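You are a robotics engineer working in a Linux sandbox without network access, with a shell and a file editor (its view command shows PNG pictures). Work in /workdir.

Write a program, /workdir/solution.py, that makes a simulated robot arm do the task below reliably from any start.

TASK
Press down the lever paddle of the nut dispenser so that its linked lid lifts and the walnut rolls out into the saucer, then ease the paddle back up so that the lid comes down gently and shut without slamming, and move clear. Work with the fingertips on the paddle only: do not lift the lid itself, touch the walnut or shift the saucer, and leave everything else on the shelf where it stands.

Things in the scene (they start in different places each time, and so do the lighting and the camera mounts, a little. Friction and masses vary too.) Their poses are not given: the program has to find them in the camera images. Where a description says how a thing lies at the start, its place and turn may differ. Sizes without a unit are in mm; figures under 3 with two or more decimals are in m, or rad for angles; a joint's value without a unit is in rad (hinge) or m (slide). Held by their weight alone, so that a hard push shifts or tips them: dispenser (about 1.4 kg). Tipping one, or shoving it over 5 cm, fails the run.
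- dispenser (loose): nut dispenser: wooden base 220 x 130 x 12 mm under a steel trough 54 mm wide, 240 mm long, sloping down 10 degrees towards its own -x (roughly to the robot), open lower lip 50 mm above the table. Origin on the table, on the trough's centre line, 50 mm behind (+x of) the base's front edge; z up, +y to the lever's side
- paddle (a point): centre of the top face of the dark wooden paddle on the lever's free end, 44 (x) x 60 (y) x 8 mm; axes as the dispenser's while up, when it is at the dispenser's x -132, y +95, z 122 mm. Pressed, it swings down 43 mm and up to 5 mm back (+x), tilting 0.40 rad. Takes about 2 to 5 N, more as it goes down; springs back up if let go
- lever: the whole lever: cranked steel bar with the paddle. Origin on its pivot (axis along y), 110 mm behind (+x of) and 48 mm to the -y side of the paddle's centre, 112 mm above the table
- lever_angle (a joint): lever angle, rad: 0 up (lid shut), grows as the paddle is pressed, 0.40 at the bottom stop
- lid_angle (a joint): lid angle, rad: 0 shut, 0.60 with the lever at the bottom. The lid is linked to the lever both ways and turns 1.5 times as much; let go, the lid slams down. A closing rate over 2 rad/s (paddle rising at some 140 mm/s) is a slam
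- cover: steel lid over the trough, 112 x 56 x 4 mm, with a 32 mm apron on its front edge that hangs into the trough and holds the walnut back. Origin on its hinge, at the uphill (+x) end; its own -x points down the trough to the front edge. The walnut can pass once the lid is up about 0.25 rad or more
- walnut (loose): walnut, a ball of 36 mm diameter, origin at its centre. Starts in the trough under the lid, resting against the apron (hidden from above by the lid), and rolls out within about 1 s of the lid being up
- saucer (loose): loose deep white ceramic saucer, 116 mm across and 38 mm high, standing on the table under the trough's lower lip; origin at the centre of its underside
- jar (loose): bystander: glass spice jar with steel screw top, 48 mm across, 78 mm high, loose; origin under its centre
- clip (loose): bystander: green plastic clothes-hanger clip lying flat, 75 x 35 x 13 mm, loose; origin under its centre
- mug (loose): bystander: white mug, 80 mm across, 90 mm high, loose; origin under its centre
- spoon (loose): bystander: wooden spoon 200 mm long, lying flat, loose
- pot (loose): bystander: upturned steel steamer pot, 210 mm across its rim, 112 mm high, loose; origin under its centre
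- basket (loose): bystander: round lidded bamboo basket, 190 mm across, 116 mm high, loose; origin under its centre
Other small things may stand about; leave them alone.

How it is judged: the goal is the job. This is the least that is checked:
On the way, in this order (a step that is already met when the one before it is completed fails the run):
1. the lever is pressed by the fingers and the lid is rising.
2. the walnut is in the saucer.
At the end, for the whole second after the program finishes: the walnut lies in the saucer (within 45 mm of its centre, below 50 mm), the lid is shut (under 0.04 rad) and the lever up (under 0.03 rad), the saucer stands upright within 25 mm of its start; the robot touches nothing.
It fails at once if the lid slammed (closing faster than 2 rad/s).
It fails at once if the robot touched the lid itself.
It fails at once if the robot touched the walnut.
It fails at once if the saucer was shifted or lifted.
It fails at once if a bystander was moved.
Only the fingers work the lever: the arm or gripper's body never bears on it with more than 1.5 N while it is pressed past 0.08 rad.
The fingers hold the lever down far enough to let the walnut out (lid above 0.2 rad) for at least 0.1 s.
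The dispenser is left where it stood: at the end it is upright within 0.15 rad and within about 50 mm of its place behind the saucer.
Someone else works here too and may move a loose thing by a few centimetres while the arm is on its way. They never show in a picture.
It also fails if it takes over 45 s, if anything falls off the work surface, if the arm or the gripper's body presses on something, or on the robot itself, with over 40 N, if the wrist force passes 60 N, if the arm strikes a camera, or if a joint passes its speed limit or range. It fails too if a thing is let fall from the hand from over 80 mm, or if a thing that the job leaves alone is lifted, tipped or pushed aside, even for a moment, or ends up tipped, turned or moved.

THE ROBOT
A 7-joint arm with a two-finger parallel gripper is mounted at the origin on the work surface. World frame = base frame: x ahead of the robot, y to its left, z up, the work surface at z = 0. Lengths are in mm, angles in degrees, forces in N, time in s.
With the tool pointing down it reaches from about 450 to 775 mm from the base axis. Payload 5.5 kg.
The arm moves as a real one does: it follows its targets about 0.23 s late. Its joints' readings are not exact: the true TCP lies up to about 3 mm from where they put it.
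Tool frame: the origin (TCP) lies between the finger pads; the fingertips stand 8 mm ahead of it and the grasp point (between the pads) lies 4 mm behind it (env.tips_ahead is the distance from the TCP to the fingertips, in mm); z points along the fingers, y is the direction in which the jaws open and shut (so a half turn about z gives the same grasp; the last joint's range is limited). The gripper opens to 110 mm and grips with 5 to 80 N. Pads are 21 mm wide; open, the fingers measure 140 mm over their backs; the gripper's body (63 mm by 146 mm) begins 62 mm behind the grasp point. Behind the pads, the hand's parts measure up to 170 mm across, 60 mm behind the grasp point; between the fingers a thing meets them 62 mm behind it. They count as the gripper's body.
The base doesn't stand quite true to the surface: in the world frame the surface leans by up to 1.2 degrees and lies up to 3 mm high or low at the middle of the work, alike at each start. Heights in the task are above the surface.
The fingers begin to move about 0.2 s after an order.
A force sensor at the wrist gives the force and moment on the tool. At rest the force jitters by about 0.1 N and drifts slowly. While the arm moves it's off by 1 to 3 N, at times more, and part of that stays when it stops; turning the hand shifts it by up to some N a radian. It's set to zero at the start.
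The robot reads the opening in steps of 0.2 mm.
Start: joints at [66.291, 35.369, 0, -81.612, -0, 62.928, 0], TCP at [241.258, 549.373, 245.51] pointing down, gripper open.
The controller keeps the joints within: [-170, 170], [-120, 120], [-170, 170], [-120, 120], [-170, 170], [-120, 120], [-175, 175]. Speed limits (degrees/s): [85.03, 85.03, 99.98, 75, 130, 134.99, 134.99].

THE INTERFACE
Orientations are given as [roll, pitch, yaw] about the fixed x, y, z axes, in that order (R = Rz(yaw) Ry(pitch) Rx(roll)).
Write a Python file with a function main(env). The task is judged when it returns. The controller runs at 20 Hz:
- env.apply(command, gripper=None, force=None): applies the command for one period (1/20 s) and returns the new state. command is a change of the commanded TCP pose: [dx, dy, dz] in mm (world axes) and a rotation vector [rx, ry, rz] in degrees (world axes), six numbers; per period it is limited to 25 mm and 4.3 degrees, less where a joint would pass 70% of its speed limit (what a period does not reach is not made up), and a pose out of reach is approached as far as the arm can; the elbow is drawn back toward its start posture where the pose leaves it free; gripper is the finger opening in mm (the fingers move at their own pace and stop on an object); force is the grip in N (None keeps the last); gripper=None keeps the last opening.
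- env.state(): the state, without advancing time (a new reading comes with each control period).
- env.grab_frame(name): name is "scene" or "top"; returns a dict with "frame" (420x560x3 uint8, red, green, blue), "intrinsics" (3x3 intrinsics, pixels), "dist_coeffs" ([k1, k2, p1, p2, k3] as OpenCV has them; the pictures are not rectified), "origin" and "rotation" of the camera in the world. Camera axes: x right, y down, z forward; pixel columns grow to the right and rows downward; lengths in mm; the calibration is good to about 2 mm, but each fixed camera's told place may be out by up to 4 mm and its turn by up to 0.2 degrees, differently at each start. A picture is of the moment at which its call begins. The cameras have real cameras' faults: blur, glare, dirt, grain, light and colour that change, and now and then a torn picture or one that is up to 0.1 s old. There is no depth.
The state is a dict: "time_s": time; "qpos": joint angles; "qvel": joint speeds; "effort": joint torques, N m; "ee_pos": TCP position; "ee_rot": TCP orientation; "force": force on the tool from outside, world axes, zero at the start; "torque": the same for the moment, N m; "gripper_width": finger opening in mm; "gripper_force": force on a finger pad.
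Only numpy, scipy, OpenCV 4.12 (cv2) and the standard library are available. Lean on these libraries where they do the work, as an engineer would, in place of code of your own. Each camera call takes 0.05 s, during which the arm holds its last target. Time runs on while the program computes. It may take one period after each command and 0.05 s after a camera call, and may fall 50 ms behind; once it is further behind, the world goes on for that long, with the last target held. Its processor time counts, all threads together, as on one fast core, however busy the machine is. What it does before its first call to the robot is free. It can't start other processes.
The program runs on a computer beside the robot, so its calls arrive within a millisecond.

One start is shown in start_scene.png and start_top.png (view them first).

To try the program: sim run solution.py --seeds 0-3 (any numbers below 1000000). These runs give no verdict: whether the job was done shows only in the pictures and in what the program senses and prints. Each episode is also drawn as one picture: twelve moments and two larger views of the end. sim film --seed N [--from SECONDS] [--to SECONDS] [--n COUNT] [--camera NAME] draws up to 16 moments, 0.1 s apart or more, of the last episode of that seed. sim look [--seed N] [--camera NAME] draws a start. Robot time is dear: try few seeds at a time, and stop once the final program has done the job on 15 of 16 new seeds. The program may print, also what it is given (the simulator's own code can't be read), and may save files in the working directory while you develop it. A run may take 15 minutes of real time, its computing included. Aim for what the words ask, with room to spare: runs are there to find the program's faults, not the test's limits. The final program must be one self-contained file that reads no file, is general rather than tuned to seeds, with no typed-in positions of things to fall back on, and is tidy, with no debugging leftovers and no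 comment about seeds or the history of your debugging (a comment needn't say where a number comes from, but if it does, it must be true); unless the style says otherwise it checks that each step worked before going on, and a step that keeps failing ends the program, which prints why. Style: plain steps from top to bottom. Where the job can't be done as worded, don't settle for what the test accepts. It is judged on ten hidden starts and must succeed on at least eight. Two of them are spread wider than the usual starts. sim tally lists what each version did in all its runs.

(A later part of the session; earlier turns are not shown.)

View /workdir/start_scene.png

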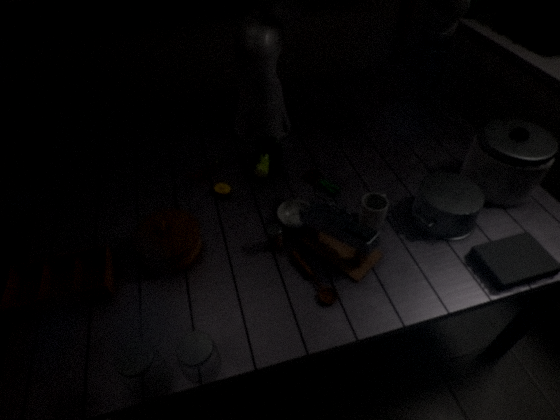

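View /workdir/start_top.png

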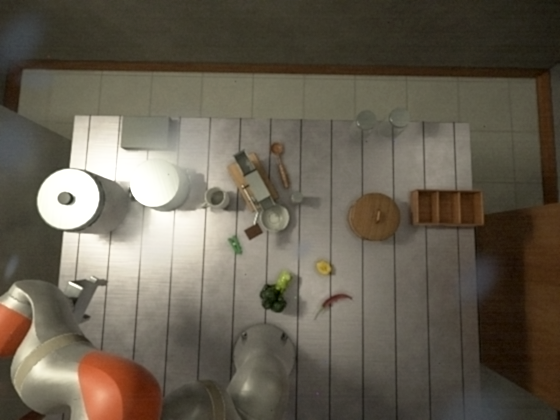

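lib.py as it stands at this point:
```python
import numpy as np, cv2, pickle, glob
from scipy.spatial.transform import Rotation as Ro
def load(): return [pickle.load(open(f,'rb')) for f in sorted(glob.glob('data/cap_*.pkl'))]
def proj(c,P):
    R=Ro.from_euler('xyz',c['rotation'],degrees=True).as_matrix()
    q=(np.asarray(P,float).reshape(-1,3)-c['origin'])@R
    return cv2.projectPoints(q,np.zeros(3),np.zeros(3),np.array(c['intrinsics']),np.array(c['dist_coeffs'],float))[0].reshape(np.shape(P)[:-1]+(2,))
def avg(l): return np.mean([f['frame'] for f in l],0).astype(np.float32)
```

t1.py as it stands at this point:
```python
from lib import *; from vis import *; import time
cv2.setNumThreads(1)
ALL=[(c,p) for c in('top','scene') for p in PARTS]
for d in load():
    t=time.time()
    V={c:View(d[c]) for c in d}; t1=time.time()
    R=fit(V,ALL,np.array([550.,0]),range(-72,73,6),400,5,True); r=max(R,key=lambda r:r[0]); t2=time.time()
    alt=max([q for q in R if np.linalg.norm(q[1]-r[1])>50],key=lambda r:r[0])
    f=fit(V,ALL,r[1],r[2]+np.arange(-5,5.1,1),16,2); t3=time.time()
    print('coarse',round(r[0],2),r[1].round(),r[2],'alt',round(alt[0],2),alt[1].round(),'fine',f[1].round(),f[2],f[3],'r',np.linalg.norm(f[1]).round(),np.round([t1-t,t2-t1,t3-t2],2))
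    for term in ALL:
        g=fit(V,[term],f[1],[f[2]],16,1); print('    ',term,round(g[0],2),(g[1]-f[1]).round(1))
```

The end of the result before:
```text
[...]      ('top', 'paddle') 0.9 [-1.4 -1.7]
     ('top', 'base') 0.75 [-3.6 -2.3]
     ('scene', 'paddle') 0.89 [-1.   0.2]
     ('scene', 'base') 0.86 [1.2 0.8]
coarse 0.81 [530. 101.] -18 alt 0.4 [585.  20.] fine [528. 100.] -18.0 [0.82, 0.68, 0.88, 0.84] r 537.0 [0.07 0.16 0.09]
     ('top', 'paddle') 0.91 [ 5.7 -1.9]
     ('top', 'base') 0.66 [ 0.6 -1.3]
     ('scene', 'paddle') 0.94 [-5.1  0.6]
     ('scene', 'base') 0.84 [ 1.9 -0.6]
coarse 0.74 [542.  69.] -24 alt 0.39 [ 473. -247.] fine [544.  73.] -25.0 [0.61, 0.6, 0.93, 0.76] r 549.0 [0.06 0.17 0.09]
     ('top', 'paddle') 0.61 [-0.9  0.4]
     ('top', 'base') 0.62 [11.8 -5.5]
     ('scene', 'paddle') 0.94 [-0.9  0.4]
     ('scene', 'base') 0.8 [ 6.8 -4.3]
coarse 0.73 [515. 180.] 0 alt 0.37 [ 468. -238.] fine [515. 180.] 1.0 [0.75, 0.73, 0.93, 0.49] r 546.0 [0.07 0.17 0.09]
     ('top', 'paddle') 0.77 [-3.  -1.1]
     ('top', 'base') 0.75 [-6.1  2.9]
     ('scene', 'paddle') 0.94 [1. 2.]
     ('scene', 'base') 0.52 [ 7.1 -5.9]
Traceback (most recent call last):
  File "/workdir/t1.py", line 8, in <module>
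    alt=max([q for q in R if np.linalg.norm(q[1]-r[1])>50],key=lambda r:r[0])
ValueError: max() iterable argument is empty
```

```bash
cd /workdir; sed -i 's/if np.linalg.norm(q\[1\]-r\[1\])>50\],key=lambda r:r\[0\])/if np.linalg.norm(q[1]-r[1])>50] or [(0,np.zeros(2))],key=lambda r:r[0])/' t1.py; python3 t1.py | tail -10
```

```text
coarse 0.75 [500. 105.] 0 alt 0 [0. 0.] fine [498. 101.] 1.0 [0.85, 0.68, 0.89, 0.54] r 508.0 [0.06 0.17 0.08]
     ('top', 'paddle') 0.93 [5.  0.1]
     ('top', 'base') 0.67 [1. 0.]
     ('scene', 'paddle') 0.95 [-4.1  2.9]
     ('scene', 'base') 0.54 [ 4.1 -2.9]
coarse 0.71 [483.  63.] 6 alt 0.41 [ 353. -233.] fine [485.  67.] 3.0 [0.78, 0.78, 0.87, 0.53] r 489.0 [0.07 0.18 0.08]
     ('top', 'paddle') 0.8 [ 4.1 -1.8]
     ('top', 'base') 0.79 [4.8 3.3]
     ('scene', 'paddle') 0.9 [-4.   0.8]
     ('scene', 'base') 0.55 [ 7.3 -4.6]
```

```bash
cd /workdir; cat > solution.py <<'E'
"""Press the nut dispenser's paddle, let the walnut roll into the saucer, and ease the lid shut.

Lengths are in mm, angles in degrees, forces in N. A dispenser pose is the world (x, y) of the
paddle's centre and the dispenser's yaw; offsets are from the paddle, in the dispenser's axes.
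"""
from collections import namedtuple

import cv2
import numpy as np
from scipy.spatial.transform import Rotation

PERIOD = 0.05
PADDLE_TOP = 122.0      # height of the paddle's top face while it is up
AIM = (-6.0, 0.0)       # the tilted paddle bears on the fingertips' rear edge, so aim a little forward
HOVER = 30.0            # fingertips over the paddle for the last look
TRAVEL_Z = 280.0        # TCP height for crossing the shelf
STROKE = 32.0           # the walnut passes from about 18 mm; the bottom stop is at 43 mm
TOUCH_FORCE = 1.0
FORCE_LIMIT = 10.0

# A flat rectangle of the dispenser, seen as a warm colour on the grey shelf. The band
# |y| < hidden is left out of the comparison; contrast much under `floor` counts for little.
Part = namedtuple("Part", "colour offset z size margin hidden floor")
PADDLE = Part("red", (0, 0), 118.0, (44, 60), 14, 0, 0.02)
BASE = Part("orange", (192, -95), 9.0, (220, 130), 18, 36, 0.04)
BOTH_CAMERAS = [("top", PADDLE), ("top", BASE), ("scene", PADDLE), ("scene", BASE)]
PAST_THE_HAND = [("top", BASE), ("scene", PADDLE), ("scene", BASE)]

Fit = namedtuple("Fit", "score xy yaw")


class Failure(Exception):
    """A step did not work."""


def turn(yaw):
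    """The 2 x 2 rotation by yaw."""
    c, s = np.cos(np.radians(yaw)), np.sin(np.radians(yaw))
    return np.array([[c, -s], [s, c]])


class View:
    """Several pictures from one camera, merged into maps of how red and how orange each pixel is."""

    def __init__(self, shots):
        shot = shots[0]
        frames = np.sort([s["frame"] for s in shots], axis=0)
        image = frames[1:-1].mean(axis=0, dtype=np.float32)  # trimming drops a torn or stale picture
        k = np.array(shot["intrinsics"], float)
        image = cv2.undistort(image, k, np.array(shot["dist_coeffs"], float))
        log = np.log(cv2.GaussianBlur(image, (0, 0), 0.7) + 6.0)
        self.maps = {}
        for colour, channel in (("red", 1), ("orange", 2)):
            ratio = log[..., 0] - log[..., channel]
            grey = np.median(ratio[100:320:4, 170:390:4])
            self.maps[colour] = np.maximum(ratio - grey, -0.1)  # green and blue things count as grey
        to_camera = Rotation.from_euler("xyz", shot["rotation"], degrees=True).as_matrix().T
        self.projection = k @ np.c_[to_camera, -to_camera @ np.array(shot["origin"], float)]

    def plan(self, colour, centre, z, yaw, half, step):
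        """A map resampled on the level plane z: 2 * half + 1 cells of size step about centre, turned by yaw."""
        axes = turn(yaw) * step
        cell_to_world = np.zeros((4, 3))
        cell_to_world[:2, :2] = axes
        cell_to_world[:, 2] = [*(centre - axes @ half), z, 1.0]
        return cv2.warpPerspective(
            self.maps[colour], self.projection @ cell_to_world, tuple(int(n) for n in 2 * half + 1),
            flags=cv2.INTER_LINEAR | cv2.WARP_INVERSE_MAP, borderMode=cv2.BORDER_REPLICATE)


def look(env, count=6):
    return {name: View([env.grab_frame(name) for _ in range(count)]) for name in ("top", "scene")}


def correlate(view, part, centre, yaw, cells, step):
    """Normalised correlation with the part's shape, for paddle places up to `cells` steps from centre."""
    size = np.array(part.size) / 2
    half = np.round((size + part.margin) / step).astype(int)
    x, y = np.meshgrid(*(np.abs(np.arange(-n, n + 1)) * step for n in half))
    weight = (y >= part.hidden) / np.count_nonzero(y >= part.hidden)
    shape = np.clip(0.5 + np.minimum(size[0] - x, size[1] - y) / 8.0, 0, 1)
    shape -= np.sum(weight * shape)
    shape /= np.sqrt(np.sum(weight * shape**2))
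    plan = view.plan(part.colour, centre + turn(yaw) @ part.offset, part.z, yaw, half + cells, step)
    product, mean, square = (cv2.matchTemplate(image, kernel.astype(np.float32), cv2.TM_CCORR)
                             for image, kernel in ((plan, weight * shape), (plan, weight), (plan**2, weight)))
    return product / np.sqrt(np.maximum(square - mean**2, 0) + part.floor**2)


def fit(views, terms, centre, yaws, reach, step):
    """The pose within reach of centre that best explains the (camera, part) terms."""
    cells = round(reach / step)
    fits = []
    for yaw in yaws:
        scores = np.mean([correlate(views[name], part, centre, yaw, cells, step) for name, part in terms], axis=0)
        _, score, _, cell = cv2.minMaxLoc(scores)
        fits.append(Fit(score, centre + turn(yaw) @ (np.array(cell) - cells) * step, yaw))
    return max(fits, key=lambda f: f.score)


def find_dispenser(env):
    """Search all that the arm can reach. Returns the pose and the views it was found in."""
    for _ in range(3):
        views = look(env)
        rough = fit(views, BOTH_CAMERAS, np.array([550.0, 0.0]), range(-84, 85, 6), 400, 5)
        pose = fit(views, BOTH_CAMERAS, rough.xy, rough.yaw + np.arange(-5, 6), 16, 2)
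        paddles = [fit(views, [(name, PADDLE)], pose.xy, [pose.yaw], 14, 1) for name in views]
        clear = [p.xy for p in paddles if p.score > 0.6]
        if pose.score > 0.5 and clear:
            return pose._replace(xy=np.mean(clear, axis=0)), views
    raise Failure(f"the dispenser was not found (best match {pose.score:.2f})")


def track(views, pose):
    """Fit the dispenser near a known pose, by the parts that the hovering hand leaves in sight."""
    rough = fit(views, PAST_THE_HAND, pose.xy, pose.yaw + np.arange(-20, 21, 4), 90, 4)
    return fit(views, PAST_THE_HAND, rough.xy, rough.yaw + np.arange(-3, 4), 12, 2)


def wait(env, seconds):
    """Hold still; returns the mean wrist force of the last periods."""
    states = [env.apply(np.zeros(6)) for _ in range(round(seconds / PERIOD))]
    return np.mean([s["force"] for s in states[-4:]], axis=0)


def smooth_steps(seconds):
    """Shares of a move, one per period, that start and end at rest; the peak is 1.57 times the mean."""
    count = max(int(np.ceil(seconds / PERIOD)), 4)
    return -np.diff(np.cos(np.linspace(0, np.pi, count + 1))) / 2


def move_to(env, position, yaw, speed):
    """Move in a straight line through free space, fingers down and jaws along the dispenser's y."""
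    attitude = Rotation.from_euler("xyz", [180, 0, yaw + 180], degrees=True)
    for _ in range(3):
        state = env.state()
        shift = position - state["ee_pos"]
        twist = (attitude * Rotation.from_euler("xyz", state["ee_rot"], degrees=True).inv()).as_rotvec(degrees=True)
        if np.linalg.norm(shift) < 2.0 and np.linalg.norm(twist) < 1.0:
            return
        for share in smooth_steps(max(np.linalg.norm(shift) / speed, np.linalg.norm(twist) / 35.0)):
            env.apply(share * np.r_[shift, twist])
        wait(env, 0.5)
    raise Failure(f"the arm did not reach {np.round(position)}")


def over_paddle(pose, z):
    return np.r_[pose.xy + turn(pose.yaw) @ AIM, z]


def main(env):
    env.apply(np.zeros(6), gripper=0.0, force=20.0)
    pose, views = find_dispenser(env)
    seen = track(views, pose)
    print(pose, seen)
    move_to(env, over_paddle(pose, TRAVEL_Z), pose.yaw, 200)
    print(track(look(env), pose))
    top = PADDLE_TOP + env.tips_ahead
    move_to(env, over_paddle(pose, top + HOVER), pose.yaw, 90)
    now = track(look(env), pose)
    print(now)
    if np.linalg.norm(now.xy - seen.xy) > 6:
        pose = Fit(now.score, pose.xy + now.xy - seen.xy, now.yaw)
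        move_to(env, over_paddle(pose, top + HOVER), pose.yaw, 90)
    rest = wait(env, 0.3)
    n = 0
    for n in range(round((HOVER + STROKE) / 0.75)):
        if env.apply([0, 0, -0.75, 0, 0, 0])["force"][2] - rest[2] > FORCE_LIMIT:
            break
    wait(env, 2.0)
    look(env)
    for share in smooth_steps(3.0):
        env.apply([0, 0, share * 55, 0, 0, 0])
    wait(env, 0.5)
    look(env)
    move_to(env, over_paddle(pose, TRAVEL_Z), pose.yaw, 90)
    look(env)
E
cat > wrap.py <<'E'


_main = main
class _Log:
    def __init__(s, env): s.e=env; s.S=[]; s.F=[]; s.tips_ahead=env.tips_ahead
    def apply(s,c,**k):
        r=s.e.apply(c,**k); s.S.append(dict(r,cmd=np.array(c))); return r
    def state(s): return s.e.state()
    def grab_frame(s,n):
        t=s.e.state()['time_s']; f=s.e.grab_frame(n); s.F.append((t,n,f)); return f
def main(env):
    import pickle,time
    L=_Log(env)
    try: _main(L)
    finally:
        fn='data/run_%d.pkl'%time.time_ns(); print(fn, 't=',env.state()['time_s'])
        pickle.dump((L.S,L.F),open(fn,'wb'))
E
cat solution.py wrap.py > dev.py; sim run dev.py --seeds 0-1
```

```text
seed 0: ran (22.47 s, 0.47 s of it while the program computed)
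  peaks (forces smoothed over 0.04 s; joint_speed as a share of its limit): {'wrist_N': 3.93, 'joint_speed': 0.3}
  printed:
    Fit(score=0.7269579172134399, xy=array([543.21427283,  73.09635938]), yaw=np.int64(-25)) Fit(score=0.7659640908241272, xy=array([545.0268884 ,  72.25112285]), yaw=np.int64(-25))
    Fit(score=0.7610575556755066, xy=array([545.0268884 ,  72.25112285]), yaw=np.int64(-25))
    Fit(score=0.7611079216003418, xy=array([545.0268884 ,  72.25112285]), yaw=np.int64(-25))
    data/run_1799214574786585994.pkl t= 21.1167
seed 1: ran (21.9 s, 0.4 s of it while the program computed)
  peaks (forces smoothed over 0.04 s; joint_speed as a share of its limit): {'wrist_N': 3.41, 'joint_speed': 0.28}
  printed:
    Fit(score=0.7261105179786682, xy=array([513.9914261 , 180.48247144]), yaw=np.int64(1)) Fit(score=0.721162736415863, xy=array([515.9914261 , 182.48247144]), yaw=np.int64(0))
    Fit(score=0.7242960333824158, xy=array([515.9914261 , 182.48247144]), yaw=np.int64(0))
    Fit(score=0.7245181202888489, xy=array([515.99081688, 182.55228107]), yaw=np.int64(0))
    data/run_1799214575410072901.pkl t= 20.6
seed 0 drawn, picture: /workdir/pics/film_8_0.png
seed 1 drawn, picture: /workdir/pics/film_8_1.png
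2 run
```

View /workdir/pics/film_8_0.png

```bash
cd /workdir; cat > show.py <<'E'
import sys; from lib import *
def groups(F):
    G=[];i=0
    while i<len(F):
        j=i
        while j<len(F) and F[j][1]==F[i][1] and j-i<6: j+=1
        G.append((F[i][0],F[i][1],[f[2] for f in F[i:j]])); i=j
    return G
def plot(S,W=1800,H=400,t0=0):
    im=np.full((H,W,3),255,'u1'); S=[s for s in S if s['time_s']>=t0]; t=np.array([s['time_s'] for s in S]); X=(t-t[0])/(t[-1]-t[0])*W
    for k in range(-2,7): cv2.line(im,(0,int(H-100-k*45)),(W,int(H-100-k*45)),(200,200,200) if k else (0,0,0)); cv2.putText(im,f'{k}N/{80+k*20+40}',(0,int(H-100-k*45)),0,.4,(0,0,0))
    for k in range(int(t[0])+1,int(t[-1])+1): cv2.putText(im,str(k),(int((k-t[0])/(t[-1]-t[0])*W),H-2),0,.4,(0,0,0))
    f=np.array([s['force'] for s in S]); z=np.array([s['ee_pos'][2] for s in S])
    for y,c in ((f[:,0],(0,0,255)),(f[:,1],(0,160,0)),(f[:,2],(255,0,0)),((z-120)/20,(0,0,0))):
        cv2.polylines(im,[np.c_[X,H-100-y*45].astype('i4')],False,c,1,cv2.LINE_AA)
    return im
if __name__=='__main__':
    fs=sorted(glob.glob('data/run_*'))[-int(sys.argv[1]):]; P=[];rows=[]
    for fn in fs:
        S,F=pickle.load(open(fn,'rb')); P.append(plot(S))
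        p=min(S,key=lambda s:s['ee_pos'][2])['ee_pos']
        for cam in('top','scene'):
            T=[]
            for t,n,g in groups(F):
                if n!=cam: continue
                u,v=proj(g[0],np.array([[p[0]+50,p[1]-60,90.]]))[0].astype(int)
                cr=avg(g)[v-50:v+50,u-50:u+50]; cr=(cr/np.percentile(cr,99.5)).clip(0,1)**0.7*255
                T.append(cv2.resize(cr[...,::-1],(320,320),interpolation=cv2.INTER_CUBIC).clip(0,255).astype('u1'))
            T=(T+[T[0]*0]*6)[:6]; rows.append(np.hstack(T))
    cv2.imwrite('pics/f.png',np.vstack(P)); cv2.imwrite('pics/z.png',np.vstack(rows))
E
python3 show.py 2
```

View /workdir/pics/f.png

View /workdir/pics/z.png

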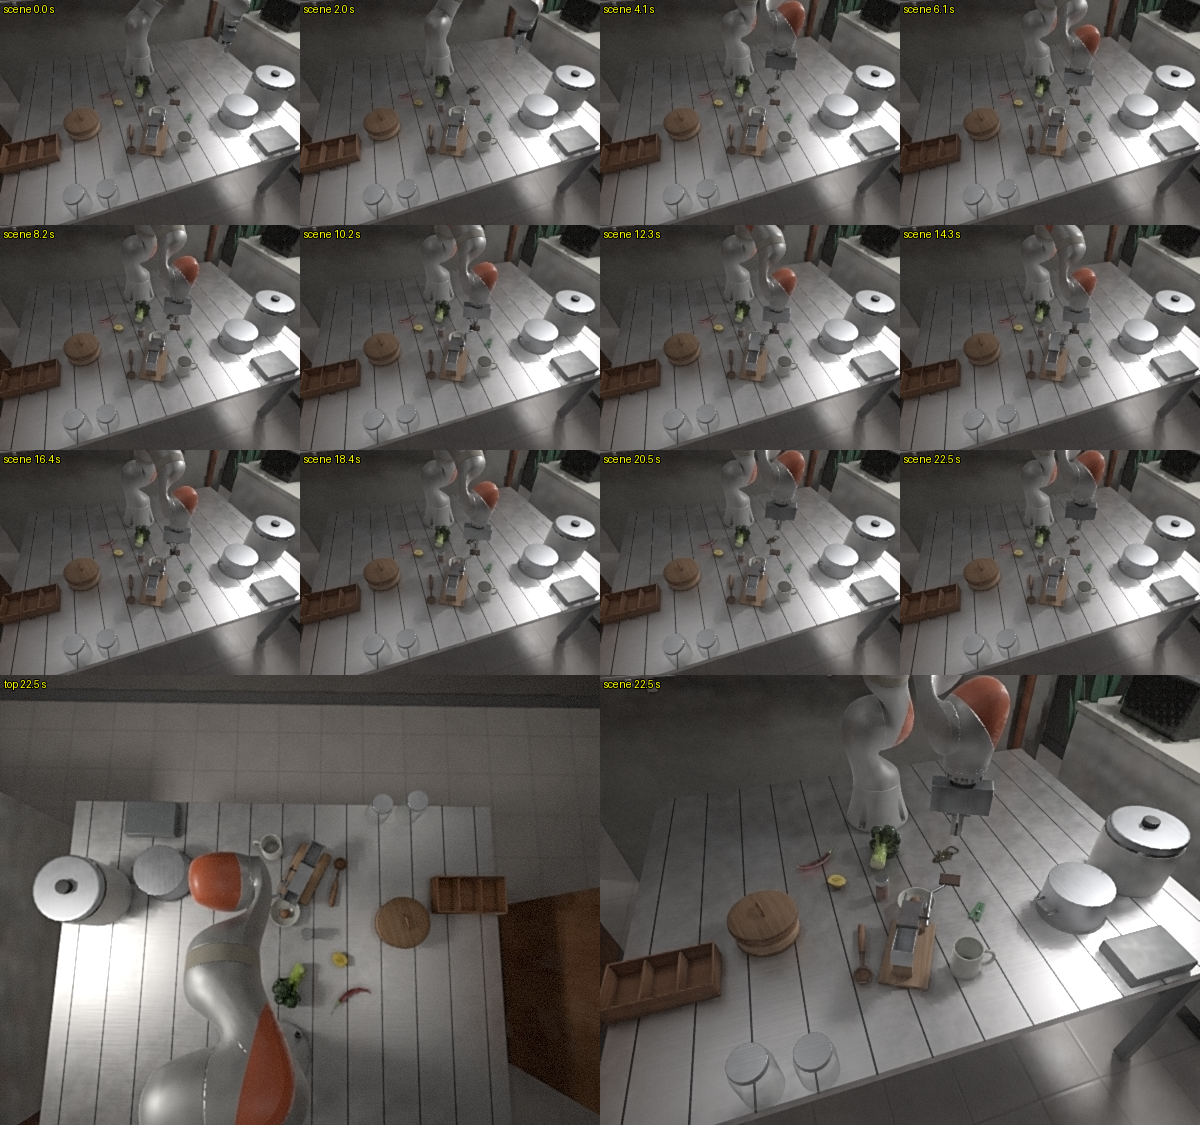

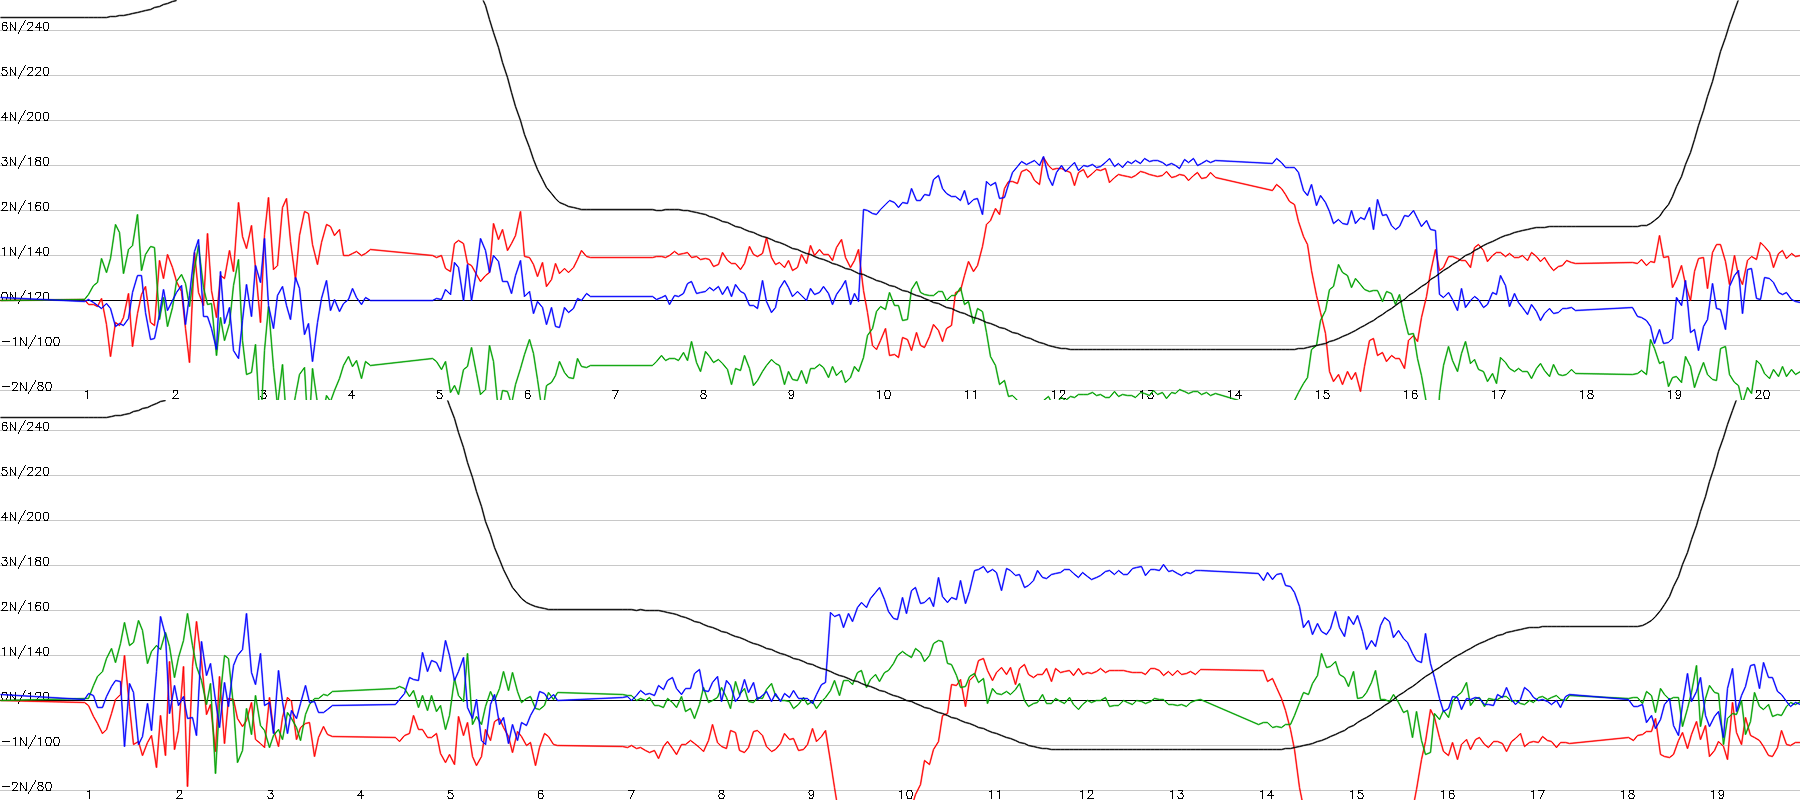

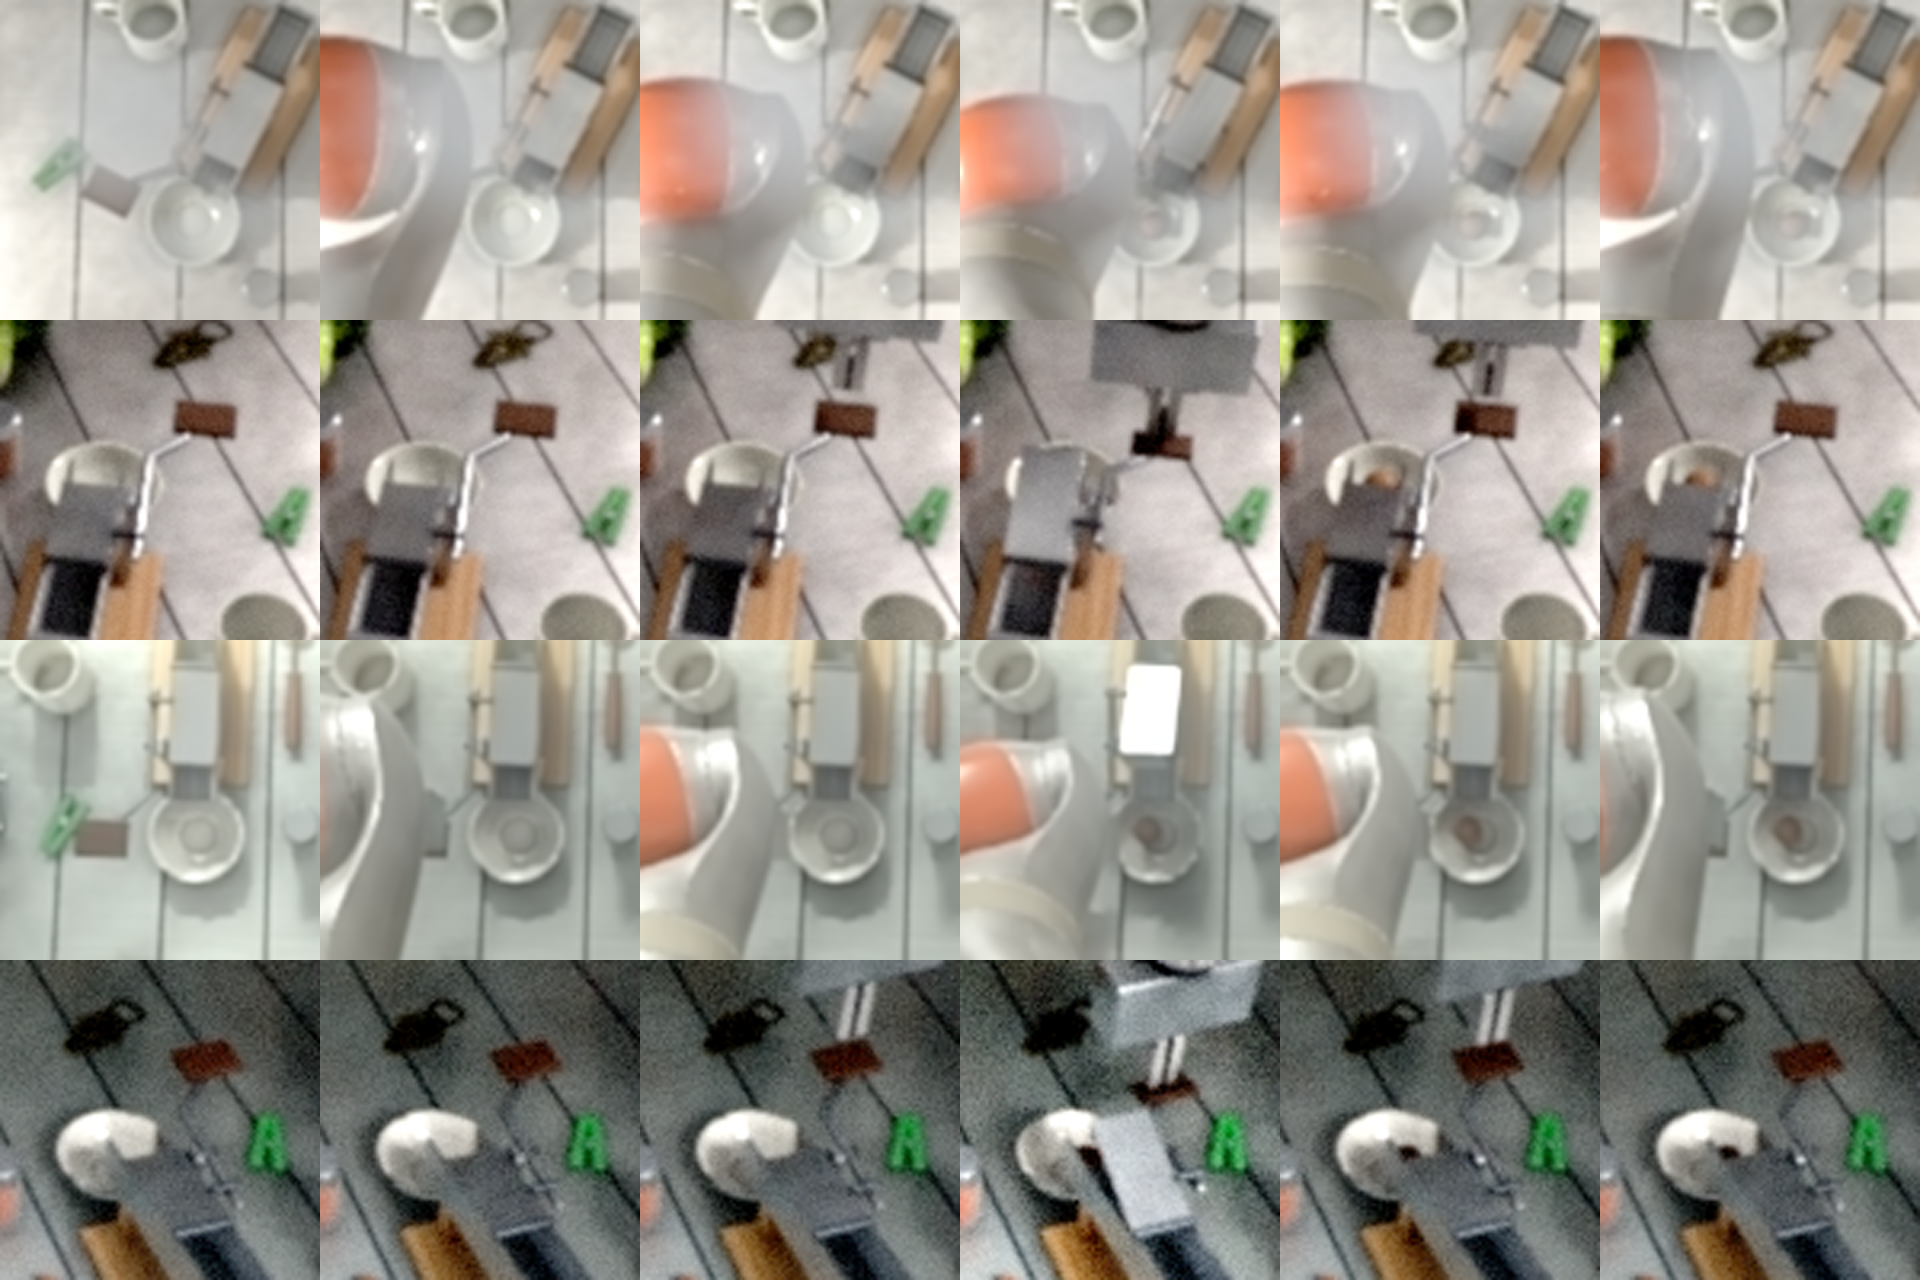

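```bash
cd /workdir; cat > t2.py <<'E'
from lib import *; from show import groups; import solution as s, sys
class E:
    def __init__(e,d): e.d={k:list(v)*2 for k,v in d.items()}
    def grab_frame(e,n): return e.d[n].pop(0)
sets=[(d,None) for d in load()]
for fn in sorted(glob.glob('data/run_*')):
    G=groups(pickle.load(open(fn,'rb'))[1]); sets.append(({g[1]:g[2] for g in G[:2]},{g[1]:g[2] for g in G[-2:]}))
rows=[[],[],[],[]]
for a,b in sets:
    pose,V=s.find_dispenser(E(a))
    if b: V={k:s.View(v) for k,v in b.items()}
    c=pose.xy+s.turn(pose.yaw)@(15,-95)
    for i,cam in enumerate(V):
        V[cam].maps['rgb']=avg((b or a)[cam])
        p=V[cam].plan('rgb',c,25,pose.yaw,np.array([110,110]),1); p=(p/p.max())**.7*255
        p=np.ascontiguousarray(p[...,::-1]).astype('u1'); cv2.circle(p,(110,110),35,(0,0,255)); rows[i*2].append(p)
        r=V[cam].plan('red',c,25,pose.yaw,np.array([110,110]),1); dog=cv2.GaussianBlur(r,(0,0),7)-cv2.GaussianBlur(r,(0,0),22)
        m=np.hypot(*np.mgrid[-110:111,-110:111])<30
        print(cam,bool(b),dog[m].max().round(3),end='  ')
        rows[i*2+1].append(cv2.cvtColor((80+dog*1500).clip(0,255).astype('u1'),8))
    print()
cv2.imwrite('pics/z.png',np.vstack([np.hstack(r) for r in rows]))
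E
python3 t2.py
```

View /workdir/pics/z.png

```text
top False 0.008  scene False 0.022  
top False 0.007  scene False 0.007  
top False 0.002  scene False 0.003  
top False 0.006  scene False 0.028  
top False 0.003  scene False 0.044  
top False 0.013  scene False 0.059  
top True 0.028  scene True 0.155  
top True 0.095  scene True 0.07
```

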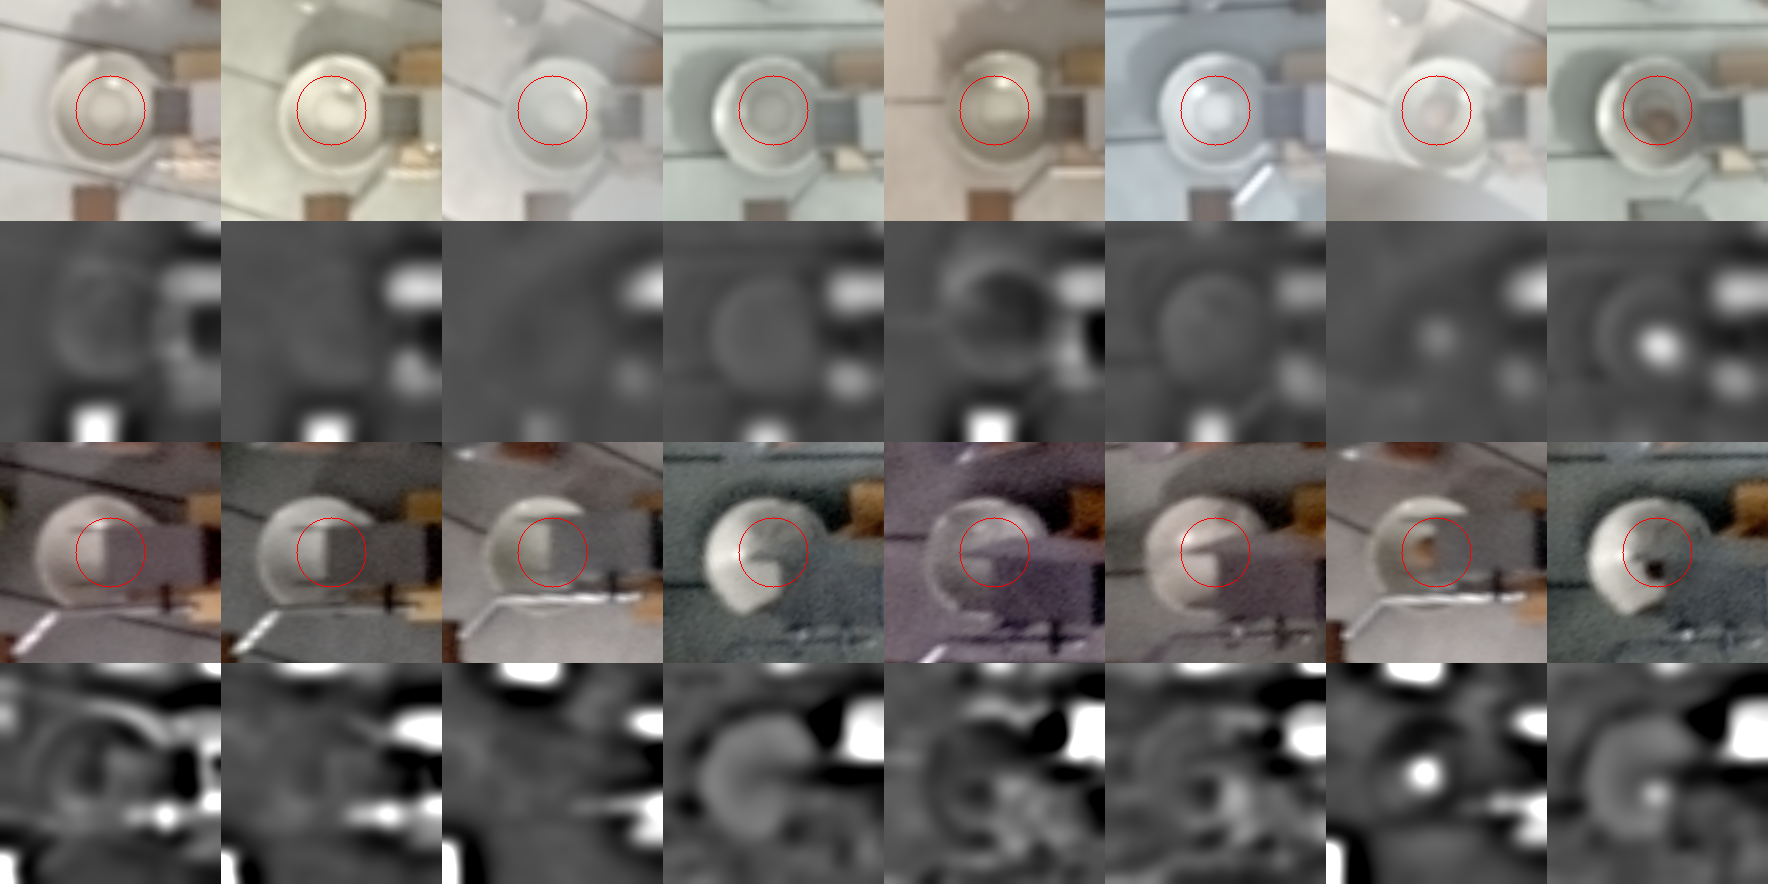

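```bash
cd /workdir; python3 - <<'E'
s=open('solution.py').read()
head=s[:s.index('def track(')]
a=head.index('PERIOD = 0.05'); b=head.index('# A flat rectangle')
head=head[:a]+'''PERIOD = 0.05
LAST_TRY_BEFORE = 24.0  # a try begun later might not end within the 45 s allowed

PADDLE_TOP = 122.0      # height of the paddle's top face while it is up
AIM = (-6.0, 0.0)       # the tilted paddle bears on the fingertips' rear edge, so aim a little forward
SAUCER = (10.0, -95.0)  # offset of the place below the trough's lip where the walnut comes to rest
CLEAR = (20.0, 110.0)   # offset at which the raised arm hides neither the saucer nor the lever
TRAVEL_Z = 280.0        # TCP height for crossing the shelf
HOVER = 30.0            # fingertips above the paddle while looking at it
HEIGHT_DOUBT = 14.0     # how far from its nominal height the paddle may be met
STROKE = 31.0           # the walnut passes from about 18 mm; the bottom stop is at 43 mm
FEEL_SPEED = 15.0       # mm/s, slow enough for the force reading to stay quiet
LEVER_SPEED = 18.0      # mean mm/s on the paddle; 140 would slam the lid
TOUCH_FORCE = 1.0       # the paddle starts to give at about 2 N
FORCE_LIMIT = 8.0       # the paddle needs 5 N at most
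TOOL_LENGTH = 275.0     # from the wrist's centre to the TCP
LEAST_RADIUS = 445.0    # the elbow nears its limit if the wrist comes closer to the base axis

'''+head[b:]
head=head.replace('''def find_dispenser(env):
    """Search all that the arm can reach. Returns the pose and the views it was found in."""''','''def track(views, pose):
    """Fit the dispenser near a known pose, by the parts that the hand leaves in sight."""
    rough = fit(views, PAST_THE_HAND, pose.xy, pose.yaw + np.arange(-20, 21, 4), 90, 4)
    return fit(views, PAST_THE_HAND, rough.xy, rough.yaw + np.arange(-3, 4), 12, 2)


def find_dispenser(env):
    """Search the shelf. Returns the pose, and the correction that both cameras together give to track()."""''')
head=head.replace('''            return pose._replace(xy=np.mean(clear, axis=0)), views
''','''            pose = pose._replace(xy=np.mean(clear, axis=0))
            return pose, pose.xy - track(views, pose).xy
''')
tail='''def find_again(views, pose, correction):
    """The dispenser's present pose, and how far its paddle lies from where it was."""
    now = track(views, pose)
    if now.score < 0.45:
        raise Failure(f"the dispenser is no longer in sight (best match {now.score:.2f})")
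    now = now._replace(xy=now.xy + correction)
    return now, np.linalg.norm(now.xy - pose.xy)


def walnut_in_saucer(views, pose):
    """Whether either camera shows a reddish spot of the walnut's size in the white saucer."""
    middle = np.hypot(*np.mgrid[-50:51, -50:51]) < 15
    for name, least in (("top", 0.02), ("scene", 0.09)):
        plan = views[name].plan("red", offset_from(pose, SAUCER), 25.0, pose.yaw, np.array([50, 50]), 2)
        spot = cv2.GaussianBlur(plan, (0, 0), 3.5) - cv2.GaussianBlur(plan, (0, 0), 11)
        if spot[middle].max() > least:
            return True
    return False


def offset_from(pose, offset):
    return pose.xy + turn(pose.yaw) @ offset


def tip_height(env):
    return env.state()["ee_pos"][2] - env.tips_ahead


def settle(env, seconds):
    """Hold still; returns the upward force on the tool at the end."""
    forces = [env.apply(np.zeros(6))["force"][2] for _ in range(round(seconds / PERIOD))]
    return np.mean(forces[-4:])


def smooth_steps(seconds):
    """Shares of a move, one per period, that start and end at rest; the peak is 1.57 times the mean."""
    count = max(int(np.ceil(seconds / PERIOD)), 6)
    return -np.diff(np.cos(np.linspace(0, np.pi, count + 1))) / 2


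def hand_attitude(xy, yaw):
    """Fingers down and jaws along the dispenser's y; close to the base, the wrist leans outward."""
    radius = np.linalg.norm(xy)
    lean = np.arcsin(np.clip((LEAST_RADIUS - radius) / TOOL_LENGTH, 0, 0.25))
    upright = Rotation.from_euler("xyz", [180, 0, yaw + 180], degrees=True)
    return Rotation.from_rotvec(lean * np.array([-xy[1], xy[0], 0]) / radius) * upright


def move_to(env, pose, offset, z, speed):
    """Move the TCP through free space, in a straight line, to an offset from the paddle."""
    position = np.r_[offset_from(pose, offset), z]
    attitude = hand_attitude(position[:2], pose.yaw)
    for _ in range(3):
        state = env.state()
        shift = position - state["ee_pos"]
        present = Rotation.from_euler("xyz", state["ee_rot"], degrees=True)
        twist = (attitude * present.inv()).as_rotvec(degrees=True)
        if np.linalg.norm(shift) < 2.0 and np.linalg.norm(twist) < 1.0:
            return
        for share in smooth_steps(max(np.linalg.norm(shift) / speed, np.linalg.norm(twist) / 35.0)):
            env.apply(share * np.r_[shift, twist])
        settle(env, 0.5)
    raise Failure(f"the arm did not reach {np.round(position)}")


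def hover_over_paddle(env, pose, correction):
    """Bring the shut fingers just over the paddle, following it if someone has moved the dispenser."""
    for _ in range(3):
        move_to(env, pose, AIM, PADDLE_TOP + HOVER + env.tips_ahead, 90)
        if env.state()["gripper_width"] > 5.0:
            raise Failure("the fingers did not shut")
        now, moved = find_again(look(env), pose, correction)
        if moved < 6.0:
            return pose
        print(f"The dispenser has moved {moved:.0f} mm; following it.")
        pose = now
    raise Failure("the dispenser does not stay in one place")


def touch_paddle(env, free_force):
    """Lower the fingertips until the paddle pushes back; returns their height at that moment."""
    for _ in range(round(2 * HOVER / FEEL_SPEED / PERIOD)):
        force = env.apply([0, 0, -FEEL_SPEED * PERIOD, 0, 0, 0])["force"][2] - free_force
        height = tip_height(env)
        if force > TOUCH_FORCE and settle(env, 0.5) - free_force > 0.8 * TOUCH_FORCE:
            if height > PADDLE_TOP + HEIGHT_DOUBT:
                raise Failure("the fingers met something above the paddle")
            return height
        if height < PADDLE_TOP - HEIGHT_DOUBT:
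            break
    raise Failure("the fingers did not meet the paddle")


def press_paddle(env, touch_height, free_force):
    """Press short of the bottom stop, and hold there while the walnut rolls out."""
    travel = tip_height(env) - (touch_height - STROKE)
    for share in smooth_steps(travel / LEVER_SPEED):
        if env.apply([0, 0, -share * travel, 0, 0, 0])["force"][2] - free_force > FORCE_LIMIT:
            break
    force = settle(env, 2.0) - free_force
    depth = touch_height - tip_height(env)
    if depth < 22.0 or force < TOUCH_FORCE:
        raise Failure(f"the paddle was not held down ({depth:.0f} mm, {force:.1f} N)")
    print(f"Paddle met at {touch_height:.0f} mm and held {depth:.0f} mm down with {force:.1f} N.")


def ease_up(env):
    """Rise slowly, so that the paddle follows the fingertips all the way to its rest."""
    travel = PADDLE_TOP + HOVER - tip_height(env)
    for share in smooth_steps(travel / LEVER_SPEED):
        env.apply([0, 0, share * travel, 0, 0, 0])
    settle(env, 0.4)


def dispense(env, pose, correction):
    """From the hover: touch, press, ease up, move clear, and check the result."""
    free_force = settle(env, 0.2)
    try:
        touch_height = touch_paddle(env, free_force)
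        if find_again(look(env), pose, correction)[1] > 12.0:
            raise Failure("the paddle is not centred under the fingers")
        press_paddle(env, touch_height, free_force)
    finally:
        ease_up(env)

    move_to(env, pose, CLEAR, TRAVEL_Z, 130)
    views = look(env)
    now, moved = find_again(views, pose, correction)
    if moved > 8.0 or fit(views, [("scene", PADDLE)], now.xy - correction, [now.yaw], 6, 1).score < 0.6:
        raise Failure("the paddle is not back where it was")
    if not walnut_in_saucer(views, now):
        raise Failure("the walnut is not to be seen in the saucer")


def main(env):
    env.apply(np.zeros(6), gripper=0.0, force=20.0)
    try:
        pose, correction = find_dispenser(env)
        print(f"Paddle at {np.round(pose.xy)}, yaw {pose.yaw}, match {pose.score:.2f}.")
        move_to(env, pose, AIM, TRAVEL_Z, 200)
    except Failure as failure:
        print(f"Stopped: {failure}.")
        return

    for _ in range(3):
        try:
            pose = hover_over_paddle(env, pose, correction)
            dispense(env, pose, correction)
            print("Done: the walnut is in the saucer and the paddle is back up.")
            return
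        except Failure as failure:
            print(f"Try failed: {failure}.")
        if env.state()["time_s"] > LAST_TRY_BEFORE:
            break
    print("Stopped: no tries or time left.")
'''
open('solution.py','w').write(head+tail)
E
cat >> wrap.py <<'E'
_fa=find_again
def find_again(v,p,c):
    r=_fa(v,p,c); print('  again',round(r[0].score,2),(r[0].xy-p.xy).round(),r[0].yaw); return r
E
cat solution.py wrap.py > dev.py; sim run dev.py --seeds 2-7; python3 show.py 6
```

```text
seed 2: ran (21.18 s, 0.43 s of it while the program computed)
  peaks (forces smoothed over 0.04 s; joint_speed as a share of its limit): {'wrist_N': 3.83, 'joint_speed': 0.34}
  printed:
    Paddle at [528. 100.], yaw -18, match 0.80.
      again 0.81 [0. 0.] -18
      again 0.76 [ 4. -1.] -18
    Paddle met at 123 mm and held 31 mm down with 2.9 N.
      again 0.81 [0. 0.] -18
    Done: the walnut is in the saucer and the paddle is back up.
    data/run_1799214772347232959.pkl t= 19.8833
seed 3: ran (21.31 s, 0.31 s of it while the program computed)
  peaks (forces smoothed over 0.04 s; joint_speed as a share of its limit): {'wrist_N': 3.76, 'joint_speed': 0.32}
  printed:
    Paddle at [464.  24.], yaw -12, match 0.85.
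      again 0.83 [0. 0.] -12
      again 0.8 [ 4. -1.] -12
    Paddle met at 122 mm and held 31 mm down with 2.6 N.
      again 0.83 [0. 0.] -12
    Done: the walnut is in the saucer and the paddle is back up.
    data/run_1799214770016203380.pkl t= 20.0083
seed 4: ran (21.08 s, 0.43 s of it while the program computed)
  peaks (forces smoothed over 0.04 s; joint_speed as a share of its limit): {'wrist_N': 3.74, 'joint_speed': 0.3}
  printed:
    Paddle at [499. 102.], yaw 0, match 0.74.
      again 0.71 [0. 2.] 0
      again 0.67 [8. 0.] 0
    Paddle met at 123 mm and held 31 mm down with 2.9 N.
      again 0.71 [0. 0.] 0
    Done: the walnut is in the saucer and the paddle is back up.
    data/run_1799214771028020768.pkl t= 19.7833
seed 5: ran (21.19 s, 0.44 s of it while the program computed)
  peaks (forces smoothed over 0.04 s; joint_speed as a share of its limit): {'wrist_N': 3.88, 'joint_speed': 0.3}
  printed:
    Paddle at [485.  67.], yaw 3, match 0.74.
      again 0.72 [0. 0.] 3
      again 0.72 [8. 0.] 3
    Paddle met at 123 mm and held 31 mm down with 3.1 N.
      again 0.72 [2. 0.] 3
    Done: the walnut is in the saucer and the paddle is back up.
    data/run_1799214772532308423.pkl t= 19.8917
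seed 6: ran (20.8 s, 0.45 s of it while the program computed)
  peaks (forces smoothed over 0.04 s; joint_speed as a share of its limit): {'wrist_N': 3.98, 'joint_speed': 0.34}
  printed:
    Paddle at [498. 147.], yaw -15, match 0.81.
      again 0.81 [-1. -2.] -15
      again 0.78 [ 3. -3.] -15
    Paddle met at 124 mm and held 31 mm down with 3.3 N.
      again 0.79 [ 1. -2.] -15
    Done: the walnut is in the saucer and the paddle is back up.
    data/run_1799214821548429978.pkl t= 19.5
seed 7: ran (3.7 s, 0.55 s of it while the program computed)
  peaks (forces smoothed over 0.04 s; joint_speed as a share of its limit): {'wrist_N': 0.05, 'joint_speed': 0.0}
  printed:
    Stopped: the dispenser was not found (best match 0.43).
    data/run_1799214797566376721.pkl t= 2.4
seed 2 drawn, picture: /workdir/pics/film_14_2.png
seed 3 drawn, picture: /workdir/pics/film_14_3.png
seed 4 drawn, picture: /workdir/pics/film_14_4.png
seed 5 drawn, picture: /workdir/pics/film_14_5.png
seed 6 drawn, picture: /workdir/pics/film_14_6.png
seed 7 drawn, picture: /workdir/pics/film_14_7.png
6 run
/workdir/show.py:10: RuntimeWarning: invalid value encountered in divide
  im=np.full((H,W,3),255,'u1'); S=[s for s in S if s['time_s']>=t0]; t=np.array([s['time_s'] for s in S]); X=(t-t[0])/(t[-1]-t[0])*W
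/workdir/show.py:15: RuntimeWarning: invalid value encountered in cast
  cv2.polylines(im,[np.c_[X,H-100-y*45].astype('i4')],False,c,1,cv2.LINE_AA)
```

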